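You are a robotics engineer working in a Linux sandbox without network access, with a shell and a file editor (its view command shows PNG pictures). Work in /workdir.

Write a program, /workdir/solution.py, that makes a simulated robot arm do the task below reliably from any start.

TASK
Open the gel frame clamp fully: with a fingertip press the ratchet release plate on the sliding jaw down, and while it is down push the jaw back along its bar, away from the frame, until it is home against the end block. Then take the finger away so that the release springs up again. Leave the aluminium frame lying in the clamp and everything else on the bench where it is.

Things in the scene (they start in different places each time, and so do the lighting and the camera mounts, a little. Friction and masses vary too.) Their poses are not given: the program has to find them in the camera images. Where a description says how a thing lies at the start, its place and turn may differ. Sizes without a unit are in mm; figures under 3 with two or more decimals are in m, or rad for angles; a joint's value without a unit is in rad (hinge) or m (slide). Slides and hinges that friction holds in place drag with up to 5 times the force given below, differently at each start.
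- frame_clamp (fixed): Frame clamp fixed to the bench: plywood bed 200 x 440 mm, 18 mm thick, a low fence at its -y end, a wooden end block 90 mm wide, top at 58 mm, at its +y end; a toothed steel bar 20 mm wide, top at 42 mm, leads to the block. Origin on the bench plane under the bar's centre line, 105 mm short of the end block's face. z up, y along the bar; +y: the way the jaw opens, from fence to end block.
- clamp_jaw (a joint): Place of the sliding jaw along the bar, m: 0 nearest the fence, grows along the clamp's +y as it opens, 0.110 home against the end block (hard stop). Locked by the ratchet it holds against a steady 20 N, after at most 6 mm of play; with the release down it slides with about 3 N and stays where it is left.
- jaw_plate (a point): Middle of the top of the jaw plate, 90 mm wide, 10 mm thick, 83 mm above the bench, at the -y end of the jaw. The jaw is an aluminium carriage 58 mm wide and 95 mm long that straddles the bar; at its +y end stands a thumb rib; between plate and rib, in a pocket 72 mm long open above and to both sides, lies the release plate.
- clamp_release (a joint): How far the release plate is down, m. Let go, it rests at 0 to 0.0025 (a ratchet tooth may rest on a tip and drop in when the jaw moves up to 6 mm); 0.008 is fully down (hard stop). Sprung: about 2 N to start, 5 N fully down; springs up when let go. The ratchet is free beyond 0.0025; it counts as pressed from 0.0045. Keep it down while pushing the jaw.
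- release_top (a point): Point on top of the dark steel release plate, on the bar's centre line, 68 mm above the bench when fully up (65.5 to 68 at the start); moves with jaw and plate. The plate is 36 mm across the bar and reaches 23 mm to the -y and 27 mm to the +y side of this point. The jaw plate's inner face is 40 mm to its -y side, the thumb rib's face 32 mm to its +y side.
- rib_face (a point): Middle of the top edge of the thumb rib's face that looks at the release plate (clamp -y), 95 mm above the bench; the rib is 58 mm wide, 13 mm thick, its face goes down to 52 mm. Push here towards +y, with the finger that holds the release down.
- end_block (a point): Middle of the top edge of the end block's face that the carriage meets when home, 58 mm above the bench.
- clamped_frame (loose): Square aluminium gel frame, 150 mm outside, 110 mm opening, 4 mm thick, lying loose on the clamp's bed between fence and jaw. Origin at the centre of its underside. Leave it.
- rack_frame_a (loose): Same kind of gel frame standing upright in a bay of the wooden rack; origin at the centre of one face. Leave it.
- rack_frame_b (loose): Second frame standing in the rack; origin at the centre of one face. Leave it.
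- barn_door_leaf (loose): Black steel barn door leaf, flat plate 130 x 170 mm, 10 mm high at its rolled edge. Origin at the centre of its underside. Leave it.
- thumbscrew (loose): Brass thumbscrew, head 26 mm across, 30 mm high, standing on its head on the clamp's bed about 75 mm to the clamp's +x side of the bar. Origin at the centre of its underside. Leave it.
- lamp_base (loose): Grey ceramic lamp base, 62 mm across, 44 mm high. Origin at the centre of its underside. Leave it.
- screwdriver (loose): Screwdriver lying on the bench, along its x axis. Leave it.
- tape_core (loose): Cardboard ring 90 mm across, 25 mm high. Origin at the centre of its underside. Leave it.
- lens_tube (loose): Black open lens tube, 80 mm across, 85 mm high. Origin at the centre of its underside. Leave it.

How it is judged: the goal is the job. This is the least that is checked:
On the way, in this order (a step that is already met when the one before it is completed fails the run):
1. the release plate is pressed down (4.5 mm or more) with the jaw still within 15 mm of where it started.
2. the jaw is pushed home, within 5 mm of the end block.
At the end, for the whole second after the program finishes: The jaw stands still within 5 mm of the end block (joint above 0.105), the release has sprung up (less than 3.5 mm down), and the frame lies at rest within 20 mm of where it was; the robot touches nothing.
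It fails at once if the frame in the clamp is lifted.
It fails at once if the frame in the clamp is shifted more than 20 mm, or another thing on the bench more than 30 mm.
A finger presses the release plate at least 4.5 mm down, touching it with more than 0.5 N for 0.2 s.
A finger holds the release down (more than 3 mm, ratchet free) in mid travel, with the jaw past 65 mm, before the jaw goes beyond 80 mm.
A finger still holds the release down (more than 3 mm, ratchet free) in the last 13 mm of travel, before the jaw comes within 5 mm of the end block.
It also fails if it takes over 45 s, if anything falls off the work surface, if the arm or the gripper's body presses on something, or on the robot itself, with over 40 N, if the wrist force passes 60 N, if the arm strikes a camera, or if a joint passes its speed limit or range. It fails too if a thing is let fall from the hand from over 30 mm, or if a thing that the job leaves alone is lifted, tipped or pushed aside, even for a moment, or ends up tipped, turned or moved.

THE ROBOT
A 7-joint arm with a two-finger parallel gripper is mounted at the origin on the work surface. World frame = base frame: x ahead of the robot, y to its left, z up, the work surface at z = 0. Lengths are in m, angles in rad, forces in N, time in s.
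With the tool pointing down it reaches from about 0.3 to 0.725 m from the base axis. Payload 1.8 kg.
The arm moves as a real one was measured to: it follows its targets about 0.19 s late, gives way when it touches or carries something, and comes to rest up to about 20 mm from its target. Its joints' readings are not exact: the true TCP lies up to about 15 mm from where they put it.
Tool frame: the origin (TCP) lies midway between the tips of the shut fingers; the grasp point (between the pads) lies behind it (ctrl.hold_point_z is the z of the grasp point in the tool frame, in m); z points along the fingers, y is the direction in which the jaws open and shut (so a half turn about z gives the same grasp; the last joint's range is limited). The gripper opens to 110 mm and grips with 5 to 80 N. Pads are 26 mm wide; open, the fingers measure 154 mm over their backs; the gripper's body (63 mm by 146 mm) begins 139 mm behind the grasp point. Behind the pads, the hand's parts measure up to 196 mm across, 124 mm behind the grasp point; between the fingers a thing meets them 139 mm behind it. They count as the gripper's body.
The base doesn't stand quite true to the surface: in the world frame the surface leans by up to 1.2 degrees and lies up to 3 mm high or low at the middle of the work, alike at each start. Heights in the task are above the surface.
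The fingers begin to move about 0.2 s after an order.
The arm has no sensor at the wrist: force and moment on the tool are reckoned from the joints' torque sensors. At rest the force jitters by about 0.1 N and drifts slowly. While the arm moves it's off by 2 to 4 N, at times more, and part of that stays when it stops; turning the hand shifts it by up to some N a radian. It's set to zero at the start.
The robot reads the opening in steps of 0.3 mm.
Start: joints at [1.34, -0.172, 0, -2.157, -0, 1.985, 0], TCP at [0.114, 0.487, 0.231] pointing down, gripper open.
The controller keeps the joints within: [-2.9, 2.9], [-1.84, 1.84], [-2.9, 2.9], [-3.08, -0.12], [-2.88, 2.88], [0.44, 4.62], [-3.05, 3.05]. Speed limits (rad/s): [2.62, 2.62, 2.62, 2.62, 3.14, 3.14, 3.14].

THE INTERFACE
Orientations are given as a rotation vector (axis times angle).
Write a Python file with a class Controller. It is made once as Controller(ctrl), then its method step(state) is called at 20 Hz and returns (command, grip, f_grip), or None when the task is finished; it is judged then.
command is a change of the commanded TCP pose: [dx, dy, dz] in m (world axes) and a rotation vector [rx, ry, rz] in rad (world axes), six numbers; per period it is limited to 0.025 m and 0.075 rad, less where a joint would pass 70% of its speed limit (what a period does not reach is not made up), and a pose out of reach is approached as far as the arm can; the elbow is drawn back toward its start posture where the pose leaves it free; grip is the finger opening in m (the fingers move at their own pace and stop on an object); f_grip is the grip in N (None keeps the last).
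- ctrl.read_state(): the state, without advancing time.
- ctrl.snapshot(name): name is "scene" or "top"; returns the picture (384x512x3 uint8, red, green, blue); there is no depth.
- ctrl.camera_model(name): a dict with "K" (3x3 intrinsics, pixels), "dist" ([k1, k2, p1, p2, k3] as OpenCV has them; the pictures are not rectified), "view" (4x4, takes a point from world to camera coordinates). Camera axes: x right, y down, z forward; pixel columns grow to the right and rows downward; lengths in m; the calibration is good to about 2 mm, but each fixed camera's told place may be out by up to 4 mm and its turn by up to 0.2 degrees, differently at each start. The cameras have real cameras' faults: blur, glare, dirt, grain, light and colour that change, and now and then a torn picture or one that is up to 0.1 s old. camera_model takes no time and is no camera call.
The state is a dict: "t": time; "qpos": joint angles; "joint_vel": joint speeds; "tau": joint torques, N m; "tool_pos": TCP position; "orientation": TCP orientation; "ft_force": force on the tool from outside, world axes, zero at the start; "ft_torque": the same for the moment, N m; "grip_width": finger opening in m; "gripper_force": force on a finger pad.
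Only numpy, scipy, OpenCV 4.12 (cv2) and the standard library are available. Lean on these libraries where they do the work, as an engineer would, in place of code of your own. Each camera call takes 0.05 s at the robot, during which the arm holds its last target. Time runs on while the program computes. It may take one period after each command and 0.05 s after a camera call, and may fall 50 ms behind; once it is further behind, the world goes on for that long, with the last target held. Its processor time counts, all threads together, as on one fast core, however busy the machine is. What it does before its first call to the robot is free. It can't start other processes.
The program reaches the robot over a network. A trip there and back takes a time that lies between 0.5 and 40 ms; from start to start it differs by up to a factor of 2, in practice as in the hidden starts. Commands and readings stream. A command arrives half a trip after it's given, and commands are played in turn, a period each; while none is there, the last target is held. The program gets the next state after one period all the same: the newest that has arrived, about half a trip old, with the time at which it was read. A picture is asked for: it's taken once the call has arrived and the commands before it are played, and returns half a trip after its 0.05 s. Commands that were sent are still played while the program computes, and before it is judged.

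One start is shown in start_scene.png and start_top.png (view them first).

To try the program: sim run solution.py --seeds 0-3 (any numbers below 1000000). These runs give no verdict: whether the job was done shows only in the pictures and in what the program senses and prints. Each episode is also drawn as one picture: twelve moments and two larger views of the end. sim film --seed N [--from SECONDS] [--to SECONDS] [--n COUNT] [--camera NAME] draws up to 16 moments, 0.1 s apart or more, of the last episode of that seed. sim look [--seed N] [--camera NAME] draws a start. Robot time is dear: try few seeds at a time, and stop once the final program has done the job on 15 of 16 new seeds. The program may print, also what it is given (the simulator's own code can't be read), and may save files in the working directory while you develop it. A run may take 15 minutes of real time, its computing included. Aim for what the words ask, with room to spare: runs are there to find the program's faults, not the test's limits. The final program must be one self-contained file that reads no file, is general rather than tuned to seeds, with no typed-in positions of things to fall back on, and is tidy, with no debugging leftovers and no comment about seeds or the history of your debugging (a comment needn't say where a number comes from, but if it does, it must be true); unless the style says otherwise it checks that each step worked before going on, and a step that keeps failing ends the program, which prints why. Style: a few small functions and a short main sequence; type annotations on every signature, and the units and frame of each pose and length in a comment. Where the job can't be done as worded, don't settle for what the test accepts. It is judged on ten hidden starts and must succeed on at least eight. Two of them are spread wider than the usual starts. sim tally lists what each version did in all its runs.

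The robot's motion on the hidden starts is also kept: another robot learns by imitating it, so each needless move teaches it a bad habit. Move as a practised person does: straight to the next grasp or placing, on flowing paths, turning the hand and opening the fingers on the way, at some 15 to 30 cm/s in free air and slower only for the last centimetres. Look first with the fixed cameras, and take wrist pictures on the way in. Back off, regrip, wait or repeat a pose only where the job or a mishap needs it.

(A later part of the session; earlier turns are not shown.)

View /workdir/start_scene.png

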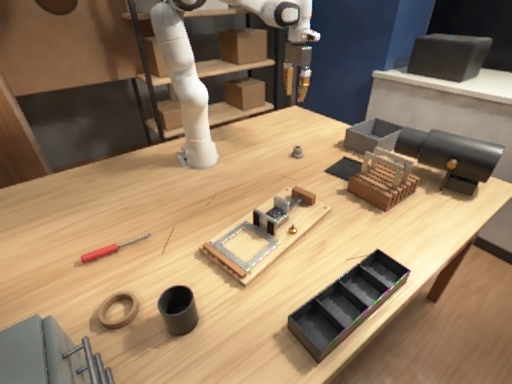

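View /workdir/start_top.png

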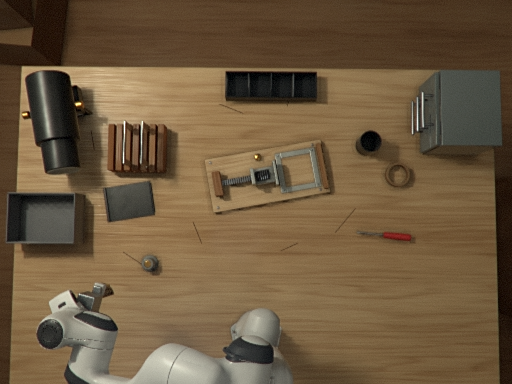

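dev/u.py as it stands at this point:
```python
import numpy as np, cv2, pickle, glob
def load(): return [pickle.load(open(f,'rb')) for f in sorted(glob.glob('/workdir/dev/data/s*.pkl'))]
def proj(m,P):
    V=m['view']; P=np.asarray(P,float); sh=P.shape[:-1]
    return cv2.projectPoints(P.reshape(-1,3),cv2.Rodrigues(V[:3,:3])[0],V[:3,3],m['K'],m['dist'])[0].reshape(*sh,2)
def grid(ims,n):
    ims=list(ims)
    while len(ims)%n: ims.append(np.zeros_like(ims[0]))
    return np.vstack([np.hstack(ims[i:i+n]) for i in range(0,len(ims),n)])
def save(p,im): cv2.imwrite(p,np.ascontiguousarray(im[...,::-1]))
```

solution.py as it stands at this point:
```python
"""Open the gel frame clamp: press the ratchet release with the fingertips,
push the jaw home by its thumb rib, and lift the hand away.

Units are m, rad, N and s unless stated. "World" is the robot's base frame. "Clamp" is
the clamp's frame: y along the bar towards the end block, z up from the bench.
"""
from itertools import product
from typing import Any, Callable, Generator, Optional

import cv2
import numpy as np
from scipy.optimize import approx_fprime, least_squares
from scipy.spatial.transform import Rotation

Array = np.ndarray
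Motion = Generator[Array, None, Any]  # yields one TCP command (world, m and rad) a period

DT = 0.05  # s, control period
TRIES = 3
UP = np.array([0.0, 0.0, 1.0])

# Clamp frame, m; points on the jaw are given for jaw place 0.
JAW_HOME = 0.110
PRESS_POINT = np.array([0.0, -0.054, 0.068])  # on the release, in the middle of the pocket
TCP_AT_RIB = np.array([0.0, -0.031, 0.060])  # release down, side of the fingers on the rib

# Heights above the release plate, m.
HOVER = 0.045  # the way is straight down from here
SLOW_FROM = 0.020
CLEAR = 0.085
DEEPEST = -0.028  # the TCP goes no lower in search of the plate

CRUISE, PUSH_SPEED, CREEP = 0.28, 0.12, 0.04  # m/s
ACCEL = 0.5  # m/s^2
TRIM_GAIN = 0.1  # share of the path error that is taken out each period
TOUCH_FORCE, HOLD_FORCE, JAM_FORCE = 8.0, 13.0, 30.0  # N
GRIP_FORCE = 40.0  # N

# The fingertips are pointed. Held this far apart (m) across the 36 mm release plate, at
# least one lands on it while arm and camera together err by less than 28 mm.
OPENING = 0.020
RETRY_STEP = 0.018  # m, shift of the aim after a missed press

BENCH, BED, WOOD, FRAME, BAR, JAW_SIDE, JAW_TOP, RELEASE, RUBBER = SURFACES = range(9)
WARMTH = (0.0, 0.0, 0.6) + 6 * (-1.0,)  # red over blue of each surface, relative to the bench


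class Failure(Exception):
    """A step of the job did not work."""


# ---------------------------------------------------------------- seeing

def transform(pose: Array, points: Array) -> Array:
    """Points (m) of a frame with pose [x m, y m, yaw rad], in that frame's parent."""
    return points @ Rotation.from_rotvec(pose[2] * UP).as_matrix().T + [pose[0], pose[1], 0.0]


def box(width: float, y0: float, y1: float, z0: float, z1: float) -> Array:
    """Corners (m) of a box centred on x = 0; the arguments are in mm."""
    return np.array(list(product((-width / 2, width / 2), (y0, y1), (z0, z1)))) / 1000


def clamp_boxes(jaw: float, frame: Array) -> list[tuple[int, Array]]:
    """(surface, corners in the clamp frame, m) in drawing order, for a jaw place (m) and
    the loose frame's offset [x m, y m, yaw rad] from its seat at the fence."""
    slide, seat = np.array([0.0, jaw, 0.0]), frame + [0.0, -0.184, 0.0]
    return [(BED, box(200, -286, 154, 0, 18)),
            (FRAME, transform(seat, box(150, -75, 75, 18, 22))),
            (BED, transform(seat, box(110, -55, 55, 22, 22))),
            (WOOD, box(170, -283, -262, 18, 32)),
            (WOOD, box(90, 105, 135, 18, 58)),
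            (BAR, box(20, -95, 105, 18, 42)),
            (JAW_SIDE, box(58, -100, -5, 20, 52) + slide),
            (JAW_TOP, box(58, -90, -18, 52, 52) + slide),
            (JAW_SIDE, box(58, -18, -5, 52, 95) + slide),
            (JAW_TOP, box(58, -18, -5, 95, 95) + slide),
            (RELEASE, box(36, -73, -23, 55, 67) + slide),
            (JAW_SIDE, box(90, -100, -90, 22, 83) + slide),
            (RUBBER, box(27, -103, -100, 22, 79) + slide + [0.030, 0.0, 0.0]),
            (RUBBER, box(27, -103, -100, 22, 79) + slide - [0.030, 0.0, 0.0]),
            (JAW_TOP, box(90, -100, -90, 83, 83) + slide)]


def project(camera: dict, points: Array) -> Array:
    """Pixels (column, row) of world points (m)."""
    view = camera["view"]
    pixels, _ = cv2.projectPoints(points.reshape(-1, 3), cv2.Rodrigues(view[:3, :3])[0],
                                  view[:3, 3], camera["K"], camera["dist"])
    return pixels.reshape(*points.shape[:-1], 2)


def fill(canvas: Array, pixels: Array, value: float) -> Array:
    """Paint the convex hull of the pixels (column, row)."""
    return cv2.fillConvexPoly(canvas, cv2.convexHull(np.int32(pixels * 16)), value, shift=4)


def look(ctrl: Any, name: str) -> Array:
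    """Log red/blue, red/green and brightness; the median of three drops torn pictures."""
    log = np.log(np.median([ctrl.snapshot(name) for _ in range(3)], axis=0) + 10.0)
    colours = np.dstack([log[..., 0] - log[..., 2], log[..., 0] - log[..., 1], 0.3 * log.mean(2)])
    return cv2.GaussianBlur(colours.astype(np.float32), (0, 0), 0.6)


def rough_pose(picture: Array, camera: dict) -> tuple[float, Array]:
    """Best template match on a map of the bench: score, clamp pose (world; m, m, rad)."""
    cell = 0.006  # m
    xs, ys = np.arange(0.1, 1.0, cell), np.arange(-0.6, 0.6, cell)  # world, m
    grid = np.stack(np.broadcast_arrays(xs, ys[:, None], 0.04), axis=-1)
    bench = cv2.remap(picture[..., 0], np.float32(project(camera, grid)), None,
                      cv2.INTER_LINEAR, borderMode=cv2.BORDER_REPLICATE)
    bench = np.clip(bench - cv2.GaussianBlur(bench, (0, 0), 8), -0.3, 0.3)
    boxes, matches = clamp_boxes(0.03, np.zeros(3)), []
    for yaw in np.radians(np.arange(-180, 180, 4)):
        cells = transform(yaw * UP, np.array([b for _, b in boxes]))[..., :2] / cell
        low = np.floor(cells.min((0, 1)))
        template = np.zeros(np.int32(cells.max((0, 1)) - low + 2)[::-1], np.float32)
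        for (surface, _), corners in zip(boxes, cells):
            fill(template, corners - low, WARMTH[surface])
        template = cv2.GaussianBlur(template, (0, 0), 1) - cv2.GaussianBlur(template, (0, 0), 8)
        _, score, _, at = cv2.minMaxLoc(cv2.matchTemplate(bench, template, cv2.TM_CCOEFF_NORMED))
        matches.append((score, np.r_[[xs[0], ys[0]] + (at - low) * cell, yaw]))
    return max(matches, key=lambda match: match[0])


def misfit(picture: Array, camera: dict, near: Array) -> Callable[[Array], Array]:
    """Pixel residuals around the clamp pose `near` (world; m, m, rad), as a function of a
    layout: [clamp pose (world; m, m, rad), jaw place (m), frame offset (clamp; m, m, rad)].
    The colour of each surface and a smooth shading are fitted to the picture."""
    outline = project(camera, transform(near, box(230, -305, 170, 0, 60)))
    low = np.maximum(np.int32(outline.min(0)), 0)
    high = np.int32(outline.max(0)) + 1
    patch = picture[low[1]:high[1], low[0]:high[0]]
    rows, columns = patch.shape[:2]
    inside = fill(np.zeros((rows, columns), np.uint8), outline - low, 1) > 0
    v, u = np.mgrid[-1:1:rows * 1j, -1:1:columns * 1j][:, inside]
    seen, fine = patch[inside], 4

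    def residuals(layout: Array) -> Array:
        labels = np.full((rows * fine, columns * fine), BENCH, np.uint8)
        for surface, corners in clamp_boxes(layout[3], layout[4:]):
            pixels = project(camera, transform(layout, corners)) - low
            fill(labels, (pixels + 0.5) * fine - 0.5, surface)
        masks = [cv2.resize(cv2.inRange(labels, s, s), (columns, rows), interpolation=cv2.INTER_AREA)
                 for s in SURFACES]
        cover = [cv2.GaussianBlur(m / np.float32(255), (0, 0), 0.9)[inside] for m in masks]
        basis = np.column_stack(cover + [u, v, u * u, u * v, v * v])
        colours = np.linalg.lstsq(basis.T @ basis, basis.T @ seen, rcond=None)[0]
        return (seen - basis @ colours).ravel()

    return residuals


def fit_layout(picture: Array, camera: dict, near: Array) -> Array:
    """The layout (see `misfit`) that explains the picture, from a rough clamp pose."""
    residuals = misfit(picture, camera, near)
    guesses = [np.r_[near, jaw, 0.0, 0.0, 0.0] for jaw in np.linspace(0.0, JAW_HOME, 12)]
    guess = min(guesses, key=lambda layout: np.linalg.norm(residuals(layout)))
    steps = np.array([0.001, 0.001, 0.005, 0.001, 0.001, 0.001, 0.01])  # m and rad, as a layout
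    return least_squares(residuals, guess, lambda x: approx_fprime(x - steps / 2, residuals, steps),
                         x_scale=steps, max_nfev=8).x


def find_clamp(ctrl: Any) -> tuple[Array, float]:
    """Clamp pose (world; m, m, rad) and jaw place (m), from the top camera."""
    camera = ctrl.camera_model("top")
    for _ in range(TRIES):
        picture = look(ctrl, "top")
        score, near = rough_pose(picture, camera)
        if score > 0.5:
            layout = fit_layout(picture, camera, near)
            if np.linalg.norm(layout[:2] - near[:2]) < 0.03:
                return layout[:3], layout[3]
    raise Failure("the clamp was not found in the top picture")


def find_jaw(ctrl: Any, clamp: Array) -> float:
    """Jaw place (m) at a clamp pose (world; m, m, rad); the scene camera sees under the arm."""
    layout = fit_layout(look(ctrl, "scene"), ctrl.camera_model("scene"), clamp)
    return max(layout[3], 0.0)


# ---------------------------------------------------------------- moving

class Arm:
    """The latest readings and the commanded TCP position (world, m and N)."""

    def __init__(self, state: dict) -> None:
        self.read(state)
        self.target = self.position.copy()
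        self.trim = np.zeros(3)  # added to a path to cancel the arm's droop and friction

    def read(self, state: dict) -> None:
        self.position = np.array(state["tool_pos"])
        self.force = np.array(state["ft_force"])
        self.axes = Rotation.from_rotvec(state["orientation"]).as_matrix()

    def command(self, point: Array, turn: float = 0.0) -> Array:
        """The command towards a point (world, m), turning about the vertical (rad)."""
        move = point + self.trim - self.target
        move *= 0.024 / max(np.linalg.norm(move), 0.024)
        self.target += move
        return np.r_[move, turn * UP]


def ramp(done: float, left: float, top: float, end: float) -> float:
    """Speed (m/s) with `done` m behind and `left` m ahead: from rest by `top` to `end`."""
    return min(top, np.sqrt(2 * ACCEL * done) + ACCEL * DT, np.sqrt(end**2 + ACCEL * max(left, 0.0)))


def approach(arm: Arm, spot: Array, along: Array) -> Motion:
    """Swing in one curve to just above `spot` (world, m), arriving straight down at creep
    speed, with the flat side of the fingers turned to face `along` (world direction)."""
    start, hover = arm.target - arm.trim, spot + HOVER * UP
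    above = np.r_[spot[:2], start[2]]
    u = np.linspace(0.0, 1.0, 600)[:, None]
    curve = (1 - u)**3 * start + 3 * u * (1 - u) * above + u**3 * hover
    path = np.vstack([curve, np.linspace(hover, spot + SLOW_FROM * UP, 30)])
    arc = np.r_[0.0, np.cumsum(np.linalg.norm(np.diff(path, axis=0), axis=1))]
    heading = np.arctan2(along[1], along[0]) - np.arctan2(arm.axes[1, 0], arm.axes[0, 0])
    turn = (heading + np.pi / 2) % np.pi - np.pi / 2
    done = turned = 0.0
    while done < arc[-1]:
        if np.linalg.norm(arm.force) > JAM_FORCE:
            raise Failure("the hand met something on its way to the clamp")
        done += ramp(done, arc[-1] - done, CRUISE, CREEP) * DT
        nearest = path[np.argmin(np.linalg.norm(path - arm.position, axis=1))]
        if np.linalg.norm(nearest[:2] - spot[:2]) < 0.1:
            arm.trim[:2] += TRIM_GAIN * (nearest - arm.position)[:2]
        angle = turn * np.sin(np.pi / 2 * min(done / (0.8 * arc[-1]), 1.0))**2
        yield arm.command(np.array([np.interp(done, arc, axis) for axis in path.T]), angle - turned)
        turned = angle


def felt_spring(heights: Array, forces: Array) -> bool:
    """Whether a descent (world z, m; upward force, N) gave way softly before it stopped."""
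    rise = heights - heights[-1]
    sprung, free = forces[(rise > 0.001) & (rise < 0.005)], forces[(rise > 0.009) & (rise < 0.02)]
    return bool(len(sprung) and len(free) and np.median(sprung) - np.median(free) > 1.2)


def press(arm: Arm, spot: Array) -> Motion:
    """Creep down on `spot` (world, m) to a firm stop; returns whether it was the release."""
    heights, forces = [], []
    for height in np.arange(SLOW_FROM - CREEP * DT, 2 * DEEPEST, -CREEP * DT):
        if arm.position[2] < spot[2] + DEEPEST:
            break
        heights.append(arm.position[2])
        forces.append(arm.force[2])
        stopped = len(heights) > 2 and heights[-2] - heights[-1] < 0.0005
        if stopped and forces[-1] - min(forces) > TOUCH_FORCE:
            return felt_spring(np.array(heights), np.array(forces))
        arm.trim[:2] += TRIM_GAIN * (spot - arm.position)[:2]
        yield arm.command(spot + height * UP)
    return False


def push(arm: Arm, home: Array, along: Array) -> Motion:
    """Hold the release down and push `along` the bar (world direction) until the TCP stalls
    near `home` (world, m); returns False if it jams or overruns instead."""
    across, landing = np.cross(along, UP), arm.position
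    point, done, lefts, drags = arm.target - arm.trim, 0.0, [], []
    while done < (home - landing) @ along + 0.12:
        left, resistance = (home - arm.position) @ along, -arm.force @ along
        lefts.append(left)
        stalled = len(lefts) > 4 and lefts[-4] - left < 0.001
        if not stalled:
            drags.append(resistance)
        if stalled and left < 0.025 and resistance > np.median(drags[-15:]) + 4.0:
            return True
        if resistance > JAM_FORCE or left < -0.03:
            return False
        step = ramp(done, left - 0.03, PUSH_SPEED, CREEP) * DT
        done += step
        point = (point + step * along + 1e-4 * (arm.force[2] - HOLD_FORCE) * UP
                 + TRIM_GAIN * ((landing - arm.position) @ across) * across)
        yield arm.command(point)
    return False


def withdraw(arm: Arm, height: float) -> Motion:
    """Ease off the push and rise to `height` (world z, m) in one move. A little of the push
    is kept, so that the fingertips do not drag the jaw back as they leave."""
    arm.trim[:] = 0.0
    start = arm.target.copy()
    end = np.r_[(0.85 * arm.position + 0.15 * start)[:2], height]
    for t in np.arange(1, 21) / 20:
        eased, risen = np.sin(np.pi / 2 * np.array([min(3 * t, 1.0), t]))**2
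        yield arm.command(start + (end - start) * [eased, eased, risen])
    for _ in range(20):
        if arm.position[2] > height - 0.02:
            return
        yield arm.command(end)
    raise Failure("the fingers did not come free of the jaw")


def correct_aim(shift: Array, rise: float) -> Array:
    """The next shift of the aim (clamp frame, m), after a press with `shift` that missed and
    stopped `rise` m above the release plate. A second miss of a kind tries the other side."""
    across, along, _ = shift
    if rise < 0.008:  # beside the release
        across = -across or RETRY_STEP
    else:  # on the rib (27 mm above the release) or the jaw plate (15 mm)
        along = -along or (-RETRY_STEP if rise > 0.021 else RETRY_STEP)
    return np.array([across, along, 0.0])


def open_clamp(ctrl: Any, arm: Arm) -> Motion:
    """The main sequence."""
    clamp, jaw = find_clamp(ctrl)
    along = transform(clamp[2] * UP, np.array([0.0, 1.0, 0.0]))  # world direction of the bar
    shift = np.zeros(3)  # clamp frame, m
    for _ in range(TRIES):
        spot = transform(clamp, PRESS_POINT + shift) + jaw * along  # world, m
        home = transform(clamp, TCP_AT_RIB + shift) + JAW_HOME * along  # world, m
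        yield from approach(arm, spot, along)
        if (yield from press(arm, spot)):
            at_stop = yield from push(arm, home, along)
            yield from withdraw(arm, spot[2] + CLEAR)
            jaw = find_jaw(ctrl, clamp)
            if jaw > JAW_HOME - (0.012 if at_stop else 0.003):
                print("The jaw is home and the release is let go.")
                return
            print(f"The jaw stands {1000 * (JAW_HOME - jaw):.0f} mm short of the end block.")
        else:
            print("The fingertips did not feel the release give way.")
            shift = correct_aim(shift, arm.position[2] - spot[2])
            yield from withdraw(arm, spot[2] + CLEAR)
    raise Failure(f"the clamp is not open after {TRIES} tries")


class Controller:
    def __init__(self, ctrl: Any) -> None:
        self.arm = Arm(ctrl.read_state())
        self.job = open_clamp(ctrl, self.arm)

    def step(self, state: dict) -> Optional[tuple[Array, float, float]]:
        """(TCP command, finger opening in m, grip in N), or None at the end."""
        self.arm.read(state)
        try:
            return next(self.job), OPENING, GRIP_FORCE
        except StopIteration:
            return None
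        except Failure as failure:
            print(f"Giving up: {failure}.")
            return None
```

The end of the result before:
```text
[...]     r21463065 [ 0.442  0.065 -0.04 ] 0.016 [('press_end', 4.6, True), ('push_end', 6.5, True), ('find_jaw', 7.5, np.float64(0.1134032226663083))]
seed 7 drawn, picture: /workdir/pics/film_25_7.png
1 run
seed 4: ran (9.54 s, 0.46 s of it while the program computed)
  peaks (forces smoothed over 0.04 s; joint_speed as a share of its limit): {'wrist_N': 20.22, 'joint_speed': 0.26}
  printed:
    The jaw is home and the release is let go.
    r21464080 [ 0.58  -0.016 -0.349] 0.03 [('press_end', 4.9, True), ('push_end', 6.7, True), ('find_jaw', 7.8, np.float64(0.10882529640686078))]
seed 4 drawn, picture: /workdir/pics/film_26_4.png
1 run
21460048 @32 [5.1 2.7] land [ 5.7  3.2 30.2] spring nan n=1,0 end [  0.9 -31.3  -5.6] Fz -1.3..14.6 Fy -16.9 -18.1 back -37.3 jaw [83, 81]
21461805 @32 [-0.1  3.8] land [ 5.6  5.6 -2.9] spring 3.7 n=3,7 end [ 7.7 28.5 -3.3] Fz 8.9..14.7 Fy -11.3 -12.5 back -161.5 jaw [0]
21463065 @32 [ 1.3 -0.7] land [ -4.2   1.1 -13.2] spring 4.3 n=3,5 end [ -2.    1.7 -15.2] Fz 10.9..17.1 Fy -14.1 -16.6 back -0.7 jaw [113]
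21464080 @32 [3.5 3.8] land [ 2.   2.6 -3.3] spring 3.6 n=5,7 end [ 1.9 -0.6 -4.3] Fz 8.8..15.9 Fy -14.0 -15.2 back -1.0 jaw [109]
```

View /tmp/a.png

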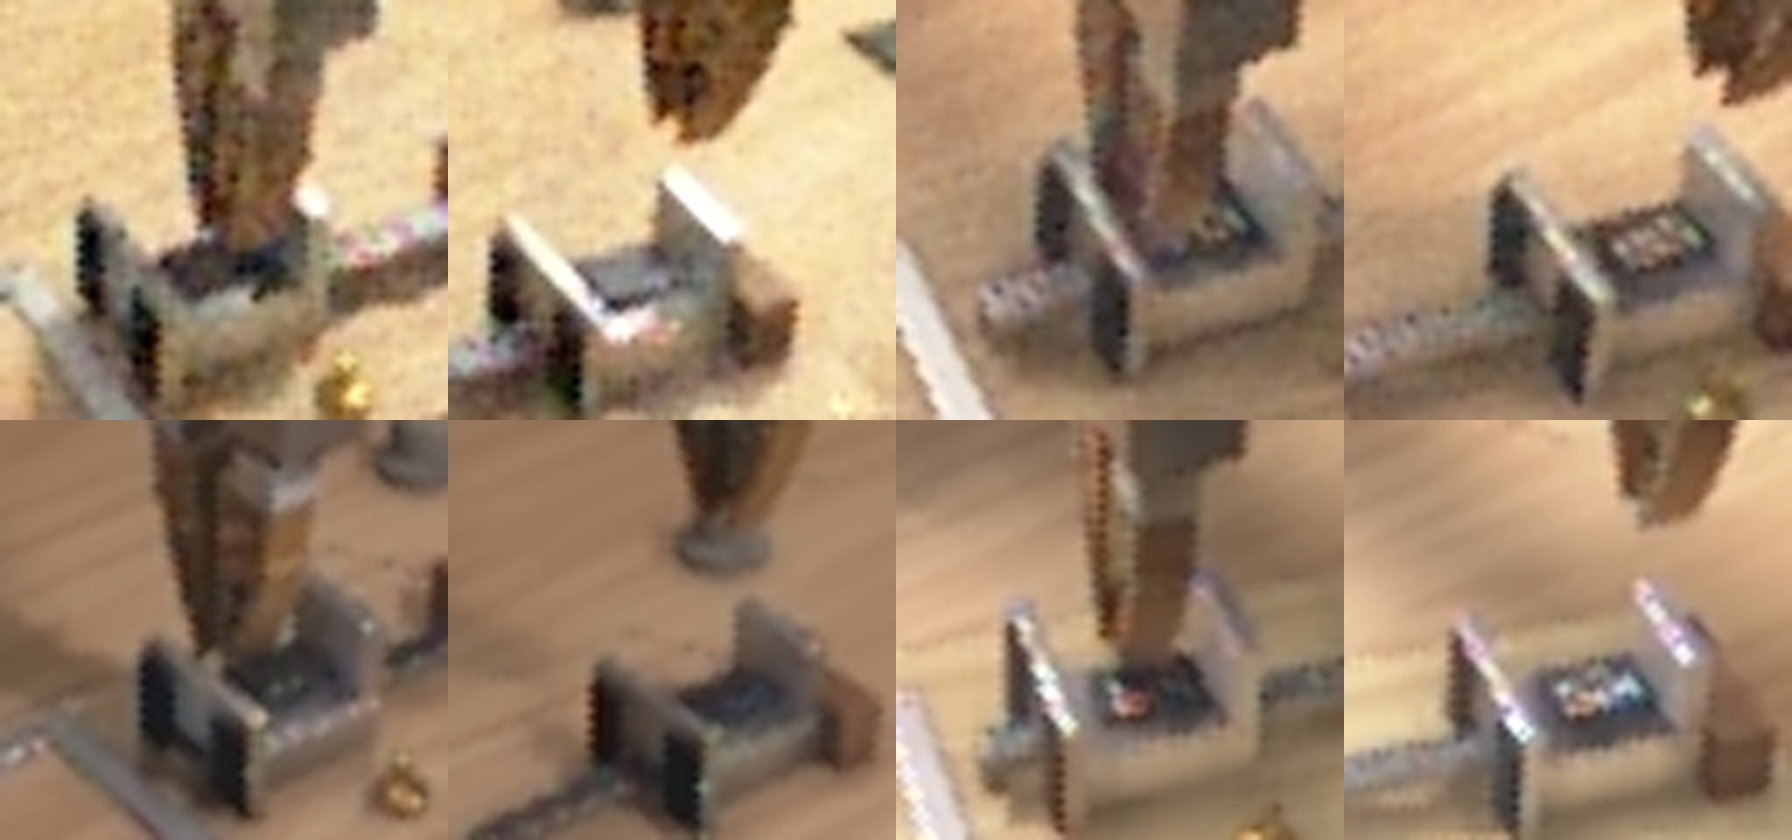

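```bash
cd /workdir/dev; mv logs/r* old/; cat > t2.py <<'E'
from u import *
import sys,time; sys.path.insert(0,'..'); import solution as S
np.set_printoptions(precision=0,suppress=True,linewidth=200); cv2.setNumThreads(1)
class C:
    def __init__(s,L): s.L=L; s.i=0
    def snapshot(s,n): s.i+=1; return [im for m,im in s.L['pics'] if m==n][:3][s.i%3]
    def camera_model(s,n): return s.L['cams'][n]
for f in sorted(glob.glob(sys.argv[1])):
    L=pickle.load(open(f,'rb')); c=C(L); p,q=S.find_clamp(c)
    sc,r=S.rough_pose(S.look(c,'scene'),L['cams']['scene'])
    t=time.time()
    out=[S.find_jaw(c,p+[d*np.cos(a),d*np.sin(a),0])*1e3 for d,a in [(0,0)]+[(d,a) for d in(.008,.016) for a in np.arange(4)*np.pi/2]]
    print(np.array(out),round((time.time()-t)/9,2),'rough',round(sc,2),(r-p)*1e3,round(S.find_jaw(c,r)*1e3))
E
OMP_NUM_THREADS=1 python3 t2.py 'old/r*'
```

```text
[116. 116. 115. 115. 118. 117. 111. 115. 116.] 0.23 rough 0.61 [  9.  -4. -29.] 117
[111. 112. 111. 112. 111. 111. 111. 112. 111.] 0.29 rough 0.59 [ 9. -1. 19.] 112
[112. 112. 112. 112. 113. 113. 111. 112. 115.] 0.24 rough 0.54 [ 3. -6. 57.] 113
[109. 109. 110. 109. 109. 110. 109. 110. 117.] 0.27 rough 0.53 [ 7. -4. 70.] 110
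[112. 111. 112. 111. 112. 112. 110. 112. 113.] 0.24 rough 0.63 [ 3. -6. 57.] 112
[111. 111. 111. 111. 111. 111. 111. 111. 111.] 0.3 rough 0.59 [ 9. -1. 19.] 111
[116. 116. 114. 117. 118. 118. 112. 114. 116.] 0.24 rough 0.61 [  9.  -4. -29.] 117
[109. 109. 110. 109. 109. 110. 108. 110. 124.] 0.28 rough 0.52 [ 7. -4. 70.] 110
```

```bash
cd /workdir; python3 - <<'E'
s=open('solution.py').read()
def rep(a,b):
    global s
    assert s.count(a)==1,a
    s=s.replace(a,b)
rep('''            yield from withdraw(arm, spot[2] + CLEAR)
            jaw = find_jaw(ctrl, clamp)
            if jaw > JAW_HOME - (0.012 if at_stop else 0.003):
                print("The jaw is home and the release is let go.")
                return
            print(f"The jaw stands {1000 * (JAW_HOME - jaw):.0f} mm short of the end block.")
''','''            jaw = JAW_HOME - max((home - arm.position) @ along, 0.0)  # by touch
            yield from withdraw(arm, spot[2] + CLEAR)
            gap = JAW_HOME - find_jaw(ctrl, clamp)  # m, by sight
            if gap < (0.012 if at_stop else 0.003):
                print("The jaw is home and the release is let go.")
                return
            print(f"The jaw is seen {1000 * gap:.0f} mm short of the end block.")
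''')
rep('''    layout = fit_layout(look(ctrl, "scene"), ctrl.camera_model("scene"), clamp)
    return max(layout[3], 0.0)''','''    return fit_layout(look(ctrl, "scene"), ctrl.camera_model("scene"), clamp)[3]''')
open('solution.py','w').write(s)
E
cd dev; (cat ../solution.py; echo SNAP=False; cat wrap.py) > run.py
(cat ../solution.py; cat <<'E'
SNAP=False
_p=push; _first=[1]
def push(arm,home,along):
    g=_p(arm,home,along)
    if not _first: return (yield from g)
    _first.pop()
    for c in g:
        yield c
        if (home-arm.position)@along<0.06: return False
E
cat wrap.py) > inj_short.py
cd ..; sim run dev/inj_short.py --seeds 10; sim run dev/run.py --seeds 100-103; cd dev; python3 ana.py logs/r*
```

View /tmp/a.png

```text
seed 10: ran (13.25 s, 0.62 s of it while the program computed)
  peaks (forces smoothed over 0.04 s; joint_speed as a share of its limit): {'wrist_N': 20.0, 'joint_speed': 0.25}
  printed:
    The jaw is seen 30 mm short of the end block.
    The jaw is home and the release is let go.
    r21472507 [0.617 0.074 0.042] 0.026 [('press_end', 4.8, True), ('push_end', 5.7, False), ('find_jaw', 6.7, np.float64(0.08036593792174632)), ('press_end', 9.0, True), ('push_end', 10.5, True), ('find_jaw', 11.5, np.float64(0.10772523704863758))]
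seed 10 drawn, picture: /workdir/pics/film_27_10.png
1 run
seed 100: ran (9.17 s, 0.47 s of it while the program computed)
  peaks (forces smoothed over 0.04 s; joint_speed as a share of its limit): {'wrist_N': 17.69, 'joint_speed': 0.24}
  printed:
    The jaw is home and the release is let go.
    r21473932 [ 0.604  0.062 -0.611] 0.049 [('press_end', 4.8, True), ('push_end', 6.5, True), ('find_jaw', 7.5, np.float64(0.11543948737296603))]
seed 101: ran (9.62 s, 0.53 s of it while the program computed)
  peaks (forces smoothed over 0.04 s; joint_speed as a share of its limit): {'wrist_N': 19.8, 'joint_speed': 0.29}
  printed:
    The jaw is home and the release is let go.
    r21473944 [ 0.607 -0.078 -0.084] 0.015 [('press_end', 5.1, True), ('push_end', 6.8, True), ('find_jaw', 7.8, np.float64(0.10941310003746325))]
seed 102: ran (8.91 s, 0.47 s of it while the program computed)
  peaks (forces smoothed over 0.04 s; joint_speed as a share of its limit): {'wrist_N': 19.36, 'joint_speed': 0.22}
  printed:
    The jaw is home and the release is let go.
    r21473922 [ 0.465 -0.053 -0.697] 0.033 [('press_end', 4.8, True), ('push_end', 6.2, True), ('find_jaw', 7.2, np.float64(0.10977619338474015))]
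seed 103: ran (9.2 s, 0.57 s of it while the program computed)
  peaks (forces smoothed over 0.04 s; joint_speed as a share of its limit): {'wrist_N': 19.71, 'joint_speed': 0.33}
  printed:
    The jaw is home and the release is let go.
    r21473898 [ 0.559 -0.056  0.513] 0.046 [('press_end', 5.0, True), ('push_end', 6.3, True), ('find_jaw', 7.4, np.float64(0.1092825577799793))]
seed 100 drawn, picture: /workdir/pics/film_31_100.png
seed 101 drawn, picture: /workdir/pics/film_31_101.png
seed 102 drawn, picture: /workdir/pics/film_31_102.png
seed 103 drawn, picture: /workdir/pics/film_31_103.png
4 run
21472507 @32 [3.7 3.9] land [ 3.9  3.8 -4.2] spring 3.4 n=4,7 end [  6.6 -58.7  -4.9] Fz 11.1..13.5 Fy -8.9 -14.4 back -22.9 jaw [80, 108]
21473898 @32 [ 3.4 -0.4] land [ 3.6 -0.2 -3.6] spring 3.3 n=4,7 end [  8.  -13.4  -4.4] Fz 9.6..15.4 Fy -14.3 -15.6 back -1.3 jaw [109]
21473922 @32 [2.1 0.8] land [ 1.3  0.7 -3.9] spring 3.6 n=3,6 end [ 1.5 -6.4 -4.9] Fz 10.5..18.2 Fy -11.8 -17.0 back -0.7 jaw [110]
21473932 @32 [2.3 6.4] land [ 0.4  3.8 -4.6] spring 3.6 n=4,6 end [-0.6  6.1 -5.2] Fz 9.4..16.3 Fy -10.6 -11.7 back -0.5 jaw [115]
21473944 @32 [1.5 3.2] land [ 6.3  2.6 -1.3] spring 3.6 n=3,8 end [11.8 -7.1 -3.4] Fz 8.3..14.7 Fy -15.2 -16.6 back -1.4 jaw [109]
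```

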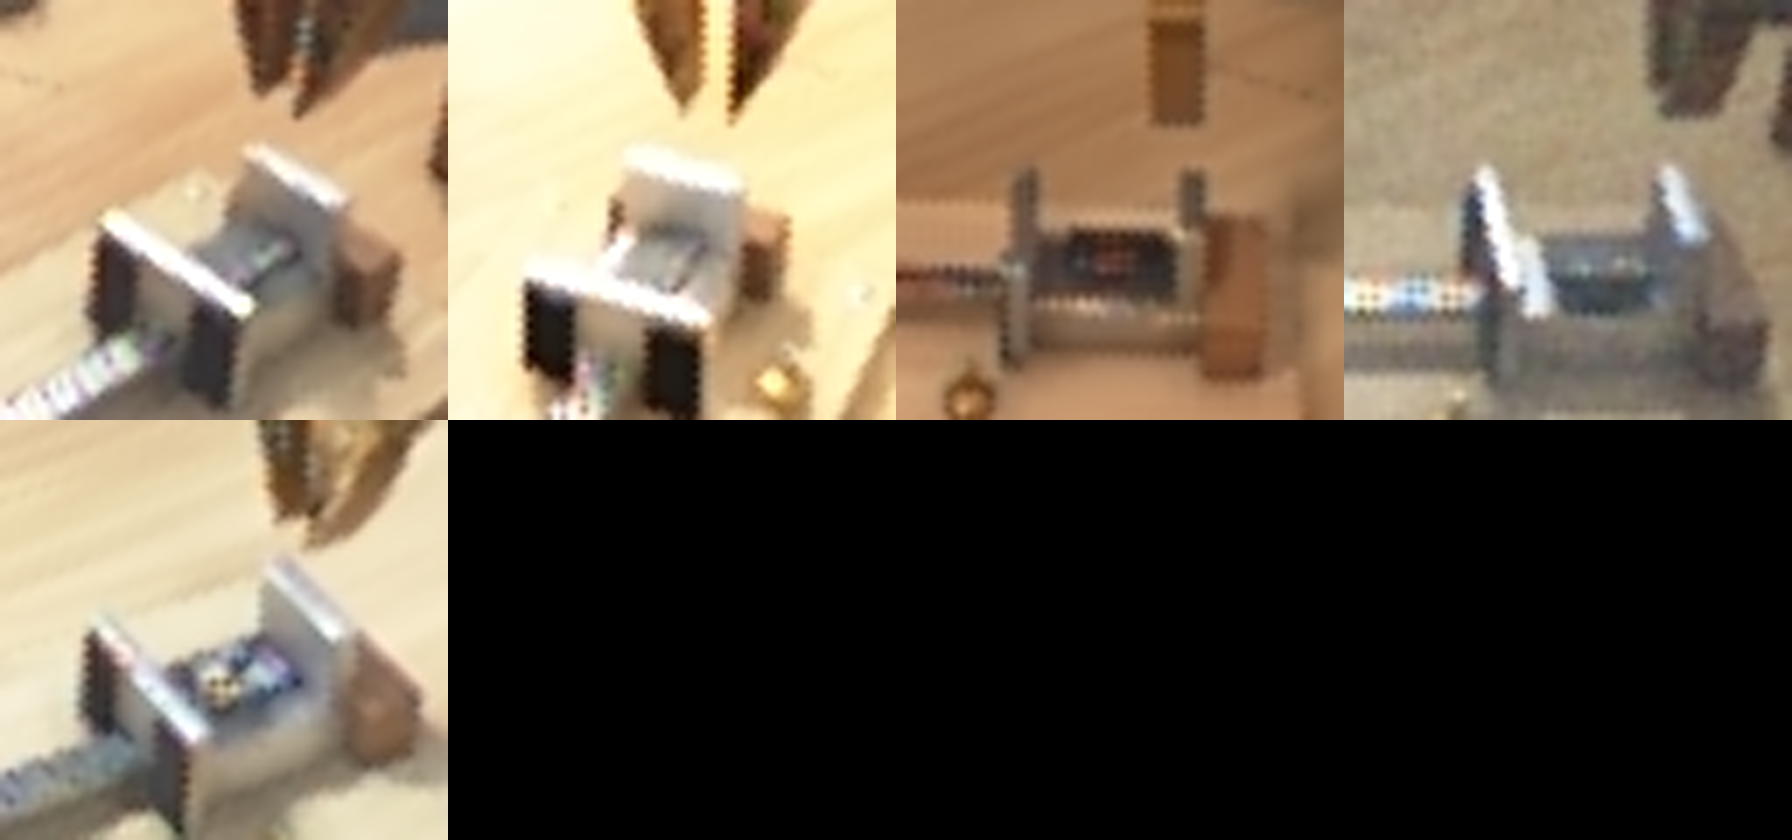

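```bash
cd /workdir/dev; for f in 21473898 21473922; do python3 ana.py -v logs/r$f.pkl | awk '/press.\]/{p=1} p' | head -62; done
```

View /workdir/pics/film_31_102.png

```text
70 3.94 [ 8.  -2.4 18. ] [ 3.4 -0.4 30.4] [ 1.9  1.  -0.4] ['approach_end', 'press']
71 3.99 [ 7.7 -2.2 16. ] [ 3.5 -1.5 26.2] [ 1.4  1.2 -0.3] []
72 4.04 [ 7.3 -2.  14. ] [ 3.3 -2.5 22.9] [ 0.9  1.3 -0.6] []
73 4.09 [ 7.  -1.7 12. ] [ 3.1 -3.4 20.4] [ 0.5  1.7 -0.6] []
74 4.14 [ 6.7 -1.3 10. ] [ 3.1 -3.9 18.6] [ 0.9  1.3 -0.2] []
75 4.19 [ 6.4 -0.8  8. ] [ 3.1 -4.2 17.1] [ 0.7  1.5 -0.2] []
76 4.24 [ 6.1 -0.4  6. ] [ 3.2 -4.2 15.9] [0.9 1.6 0.1] []
77 4.29 [ 5.7 -0.   4. ] [ 3.4 -4.  14.6] [0.7 1.6 0.3] []
78 4.34 [5.4 0.3 2. ] [ 3.4 -3.5 13.1] [0.7 1.7 0.6] []
79 4.39 [ 5.   0.6 -0. ] [ 3.5 -2.9 11.6] [0.6 1.8 0.5] []
80 4.44 [ 4.7  0.8 -2. ] [ 3.4 -2.3  9.8] [0.7 1.8 0.5] []
81 4.49 [ 4.4  1.  -4. ] [ 3.4 -1.5  7.9] [0.8 1.4 0.2] []
82 4.54 [ 4.   1.1 -6. ] [ 3.2 -0.8  5.9] [ 0.6  1.5 -0.1] []
83 4.59 [ 3.7  1.1 -8. ] [ 3.1 -0.2  3.8] [0.5 1.6 0.6] []
84 4.64 [  3.4   1.1 -10. ] [ 3.3 -0.1  2.1] [0.  1.1 2.7] []
85 4.69 [  3.1   1.1 -12. ] [ 3.3 -0.2  0.9] [-0.1  1.   3.1] []
86 4.74 [  2.7   1.2 -14. ] [ 3.3 -0.2 -0.1] [0.1 1.3 3.5] []
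87 4.79 [  2.4   1.2 -16. ] [ 3.3 -0.2 -0.9] [0.2 1.4 3.6] []
88 4.84 [  2.1   1.2 -18. ] [ 3.4 -0.2 -1.8] [-0.   1.1  4.4] []
89 4.89 [  1.7   1.2 -20. ] [ 3.4 -0.2 -2.8] [-0.2  1.3  6.2] []
90 4.94 [  1.4   1.2 -22. ] [ 3.5 -0.2 -3.4] [-1.4  2.2 11.9] []
91 4.99 [  1.4   2.5 -22. ] [ 3.6 -0.2 -3.6] [-1.9  2.2 13.5] ['press_end', 'push']
92 5.04 [  1.4   5.5 -21.9] [ 3.6 -0.2 -3.6] [-2.2  2.3 13.8] []
93 5.09 [  1.4  10.  -21.7] [ 3.6 -0.2 -3.7] [-2.6  2.4 14.9] []
94 5.14 [  1.3  16.  -21.5] [ 3.7 -0.2 -3.8] [-3.2  1.9 15.4] []
95 5.19 [  1.3  22.  -21.3] [ 3.8 -0.  -3.7] [-3.5  0.7 14.9] []
96 5.24 [  1.3  28.  -21.1] [ 3.8  0.2 -3.7] [-3.6 -0.3 15. ] []
97 5.29 [  1.3  34.  -20.8] [ 3.9  0.5 -3.8] [-3.7 -1.8 15.2] []
98 5.34 [  1.2  40.  -20.7] [ 4.1  0.9 -3.7] [-3.9 -3.4 14.7] []
99 5.39 [  1.1  46.  -20.6] [ 4.4  1.5 -3.7] [-4.  -4.5 14.1] []
100 5.44 [  1.   52.  -20.5] [ 5.1  2.7 -3.6] [-3.5 -5.4 13.6] []
101 5.49 [  0.7  58.  -20.5] [ 6.3  5.  -3.7] [-2.8 -5.6 13. ] []
102 5.54 [  0.4  64.  -20.3] [ 7.   7.5 -3.7] [-4.5 -7.7 14.6] []
103 5.59 [  0.   70.  -20.4] [ 7.1 10.4 -3.7] [-3.4 -8.6 12.3] []
104 5.64 [ -0.4  76.  -20.4] [ 7.2 14.2 -3.7] [-3.9 -8.8 13.3] []
105 5.69 [ -0.7  82.  -20.4] [ 7.3 18.7 -3.8] [-3.9 -8.4 12.7] []
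106 5.74 [ -1.1  88.  -20.4] [ 7.3 23.9 -3.9] [-4.5 -7.8 13.3] []
107 5.79 [ -1.5  94.  -20.3] [ 7.4 29.6 -4. ] [-3.9 -7.9 13.4] []
108 5.84 [ -1.9  99.5 -20.3] [ 7.4 35.7 -4.1] [-4.1 -7.7 13.5] []
109 5.89 [ -2.3 104.3 -20.2] [ 7.5 41.9 -4.3] [-4.2 -7.9 13.6] []
110 5.94 [ -2.7 108.1 -20.2] [ 7.5 48.2 -4.4] [-3.7 -7.9 13.8] []
111 5.99 [ -3.1 110.8 -20.2] [ 7.6 54.5 -4.5] [-3.3 -8.  12.9] []
112 6.04 [ -3.5 112.8 -20.2] [ 7.6 60.7 -4.6] [-3.  -8.  12.4] []
113 6.09 [ -3.9 114.8 -20.4] [ 7.6 66.6 -4.7] [-2.9 -7.7 11.7] []
114 6.14 [ -4.3 116.8 -20.5] [ 7.6 72.  -4.8] [-2.4 -7.5 11.9] []
115 6.19 [ -4.7 118.8 -20.6] [ 7.7 73.3 -4.8] [ -2.  -11.2  11.8] []
116 6.24 [ -5.1 120.8 -20.9] [ 7.9 73.4 -4.6] [ -1.8 -12.9   9.6] []
117 6.29 [ -5.6 122.8 -21.2] [ 8.  73.4 -4.5] [ -1.8 -13.4   9.8] []
118 6.34 [ -4.9 120.5 -20.6] [ 8.  73.5 -4.4] [ -1.8 -14.3  10.3] ['push_end', 'withdraw']
119 6.39 [ -3.2 114.1 -18.6] [ 8.1 73.5 -4.4] [ -2.  -15.1  10.6] []
120 6.44 [ -0.7 105.1 -15.5] [ 8.2 73.5 -4.3] [ -1.9 -15.6  10.8] []
121 6.49 [  2.   95.3 -11.1] [ 8.2 73.5 -4.2] [ -1.5 -15.   10. ] []
122 6.54 [ 4.3 87.  -5.7] [ 8.2 73.3 -4.2] [ -0.3 -12.4   9.6] []
123 6.59 [ 5.7 81.9  0.7] [ 8.2 73.1 -4.1] [ 0.3 -9.4  7.6] []
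124 6.64 [ 6.  80.9  7.8] [ 8.2 72.7 -4. ] [-0.4 -5.   6.3] []
125 6.69 [ 6.  80.9 15.5] [ 7.8 72.5 -3.6] [ 0.  -3.   2.8] []
126 6.74 [ 6.  80.9 23.6] [ 7.3 72.3 -2.6] [ 0.7 -0.5  2.3] []
127 6.79 [ 6.  80.9 31.9] [ 7.4 72.2 -0.6] [0.6 0.1 2. ] []
128 6.84 [ 6.  80.9 40.2] [ 7.5 72.2  2.2] [ 0.  -0.3  1.1] []
129 6.89 [ 6.  80.9 48.3] [ 7.5 72.2  5.4] [ 0.4 -0.5 -2. ] []
130 6.94 [ 6.  80.9 56. ] [ 7.4 72.1  9. ] [ 0.5 -0.6 -2.8] []
131 6.99 [ 6.  80.9 63.1] [ 7.6 72.  13.6] [ 0.8 -0.5 -3. ] []
65 3.73 [ 0.7  3.3 18. ] [ 2.2  1.  37.1] [-0.9  0.7  0.3] ['approach_end', 'press']
66 3.78 [ 0.5  3.2 16. ] [ 2.1  0.8 31.9] [-0.5  0.8  0.4] []
67 3.83 [ 0.3  3.2 14. ] [ 2.   0.5 27.6] [-0.   0.2  0.4] []
68 3.88 [ 0.1  3.2 12. ] [ 2.   0.2 24. ] [-0.1  0.2  0.3] []
69 3.93 [-0.1  3.2 10. ] [ 2.  -0.1 21.2] [-0.6  0.6  0.6] []
70 3.98 [-0.3  3.2  8. ] [ 2.  -0.3 18.9] [-0.4  0.8  0.4] []
71 4.03 [-0.5  3.2  6. ] [ 2.  -0.4 17. ] [-0.2  0.3  0.7] []
72 4.08 [-0.7  3.3  4. ] [ 2.  -0.4 15.4] [-0.6  0.4  0.9] []
73 4.13 [-0.9  3.3  2. ] [ 2.  -0.4 13.8] [-0.4  0.3  1.1] []
74 4.18 [-1.1  3.3 -0. ] [ 1.9 -0.3 12.2] [-0.5  0.4  0.9] []
75 4.23 [-1.2  3.4 -2. ] [ 1.7 -0.2 10.6] [-0.4  0.7  1. ] []
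76 4.28 [-1.4  3.4 -4. ] [ 1.5 -0.   8.8] [0.  0.9 1.5] []
77 4.33 [-1.5  3.4 -6. ] [1.2 0.1 7. ] [0.2 0.7 1.4] []
78 4.38 [-1.6  3.3 -8. ] [1.  0.2 5.1] [0.3 0.6 2.8] []
79 4.43 [ -1.7   3.3 -10. ] [1.  0.3 3.4] [0.5 0.1 3.2] []
80 4.48 [ -1.8   3.3 -12. ] [1.  0.3 2. ] [ 0.3 -0.1  3.8] []
81 4.53 [ -1.9   3.2 -14. ] [1.1 0.4 0.7] [ 0.2 -0.1  4.4] []
82 4.58 [ -2.    3.2 -16. ] [ 1.1  0.4 -0.6] [-0.  -0.2  4.7] []
83 4.63 [ -2.1   3.2 -18. ] [ 1.1  0.4 -1.8] [ 0.1 -0.4  5.2] []
84 4.68 [ -2.2   3.1 -20. ] [ 1.1  0.5 -3.1] [ 0.1 -0.1  5.4] []
85 4.73 [ -2.4   3.  -22. ] [ 1.3  0.7 -4. ] [-1.7 -1.8 13.1] []
86 4.78 [ -2.4   4.3 -22. ] [ 1.3  0.7 -3.9] [-1.8 -1.9 13.3] ['press_end', 'push']
87 4.83 [ -2.4   7.3 -22. ] [ 1.3  0.7 -3.9] [-1.9 -2.1 12.8] []
88 4.88 [ -2.4  11.8 -22. ] [ 1.3  0.7 -3.9] [-1.9 -2.2 13.3] []
89 4.93 [ -2.4  17.8 -21.8] [ 1.3  0.8 -4. ] [-2.  -2.7 14.3] []
90 4.98 [ -2.3  23.8 -21.8] [ 1.2  0.9 -3.9] [-1.4 -3.6 13.6] []
91 5.03 [ -2.3  29.8 -21.7] [ 1.1  1.3 -3.9] [-0.7 -4.9 13.5] []
92 5.08 [ -2.3  35.8 -21.6] [ 1.1  2.  -4. ] [-0.3 -6.2 14.3] []
93 5.13 [ -2.3  41.8 -21.5] [ 1.1  3.4 -4. ] [-0.2 -6.6 13.9] []
94 5.18 [ -2.3  47.8 -21.6] [ 1.   5.9 -3.9] [ 0.4 -6.2 11.6] []
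95 5.23 [ -2.2  53.8 -21.9] [ 0.9 10.  -3.9] [ 0.9 -5.4 10.5] []
96 5.28 [ -2.2  59.8 -22.1] [ 0.7 15.2 -4. ] [-0.1 -5.1 10.6] []
97 5.33 [ -2.1  65.8 -22. ] [ 0.5 21.1 -4.1] [  2.6 -14.3  14.1] []
98 5.38 [ -2.   71.8 -22. ] [ 0.7 26.5 -4.3] [-1.4 -6.1 12.8] []
99 5.43 [ -2.   77.8 -22.1] [ 0.7 32.4 -4.3] [-1.  -6.7 12.8] []
100 5.48 [ -1.9  83.8 -22.1] [ 0.8 38.4 -4.4] [-0.8 -6.8 12.4] []
101 5.53 [ -1.9  89.7 -22.1] [ 0.9 44.5 -4.4] [-1.4 -6.6 13.1] []
102 5.58 [ -1.8  95.  -22.1] [ 0.9 50.6 -4.5] [-1.5 -7.1 13.2] []
103 5.63 [ -1.8  99.5 -22. ] [ 1.  56.8 -4.5] [-1.6 -7.5 13.6] []
104 5.68 [ -1.8 103.  -22. ] [ 1.  62.8 -4.6] [-1.7 -6.7 13.9] []
105 5.73 [ -1.8 105.2 -21.9] [ 1.1 68.7 -4.6] [-1.4 -6.5 13.9] []
106 5.78 [ -1.7 107.2 -21.9] [ 1.1 74.3 -4.7] [-1.6 -6.2 13.1] []
107 5.83 [ -1.7 109.2 -21.8] [ 1.2 79.4 -4.7] [-2.1 -6.  13.6] []
108 5.88 [ -1.7 111.2 -21.8] [ 1.2 84.  -4.7] [-2.2 -6.1 13.5] []
109 5.93 [ -1.7 113.2 -21.7] [ 1.3 88.  -4.8] [-2.2 -6.6 13.3] []
110 5.98 [ -1.7 115.2 -21.7] [ 1.3 91.4 -4.8] [-2.4 -6.6 13.1] []
111 6.03 [ -1.7 117.2 -21.2] [ 1.1 93.5 -4.9] [  1.1 -17.   18.2] []
112 6.08 [ -1.7 119.2 -21.1] [ 1.6 93.2 -4.9] [-4.  -8.7 13.6] []
113 6.13 [ -1.8 121.2 -21. ] [ 1.5 93.2 -4.9] [ -2.2 -11.3  14.1] []
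114 6.18 [ -1.6 119.9 -20.4] [ 1.5 93.2 -4.9] [ -2.3 -11.8  14. ] ['push_end', 'withdraw']
115 6.23 [ -1.2 116.3 -18.4] [ 1.5 93.2 -4.8] [ -2.5 -12.2  14.3] []
116 6.28 [ -0.6 111.2 -15.2] [ 1.4 93.2 -4.8] [ -2.4 -13.   14.4] []
117 6.33 [  0.  105.7 -10.9] [ 1.4 93.1 -4.8] [ -2.5 -12.4  14.3] []
118 6.38 [  0.6 100.9  -5.5] [ 1.5 93.  -4.8] [ -2.7 -10.9  12.8] []
119 6.43 [ 0.9 98.   0.8] [ 1.5 92.9 -4.8] [-3.4 -9.  12.5] []
120 6.48 [ 1.  97.4  7.9] [ 1.6 92.8 -4.8] [-3.8 -7.2 12.1] []
121 6.53 [ 1.  97.4 15.6] [ 1.9 92.6 -4.4] [-3.7 -4.7  8.9] []
122 6.58 [ 1.  97.4 23.7] [ 2.1 92.6 -3.7] [-2.8 -2.9  3.8] []
123 6.63 [ 1.  97.4 32. ] [ 2.2 92.6 -2.9] [-2.5 -2.2  2.4] []
124 6.68 [ 1.  97.4 40.3] [ 2.2 92.6 -1.2] [-2.1 -2.2  1.3] []
125 6.73 [ 1.  97.4 48.4] [ 2.1 92.6  1.7] [-1.4 -2.5  0.1] []
126 6.78 [ 1.  97.4 56.1] [ 2.3 92.5  5.8] [-0.7 -2.2 -2.7] []
```

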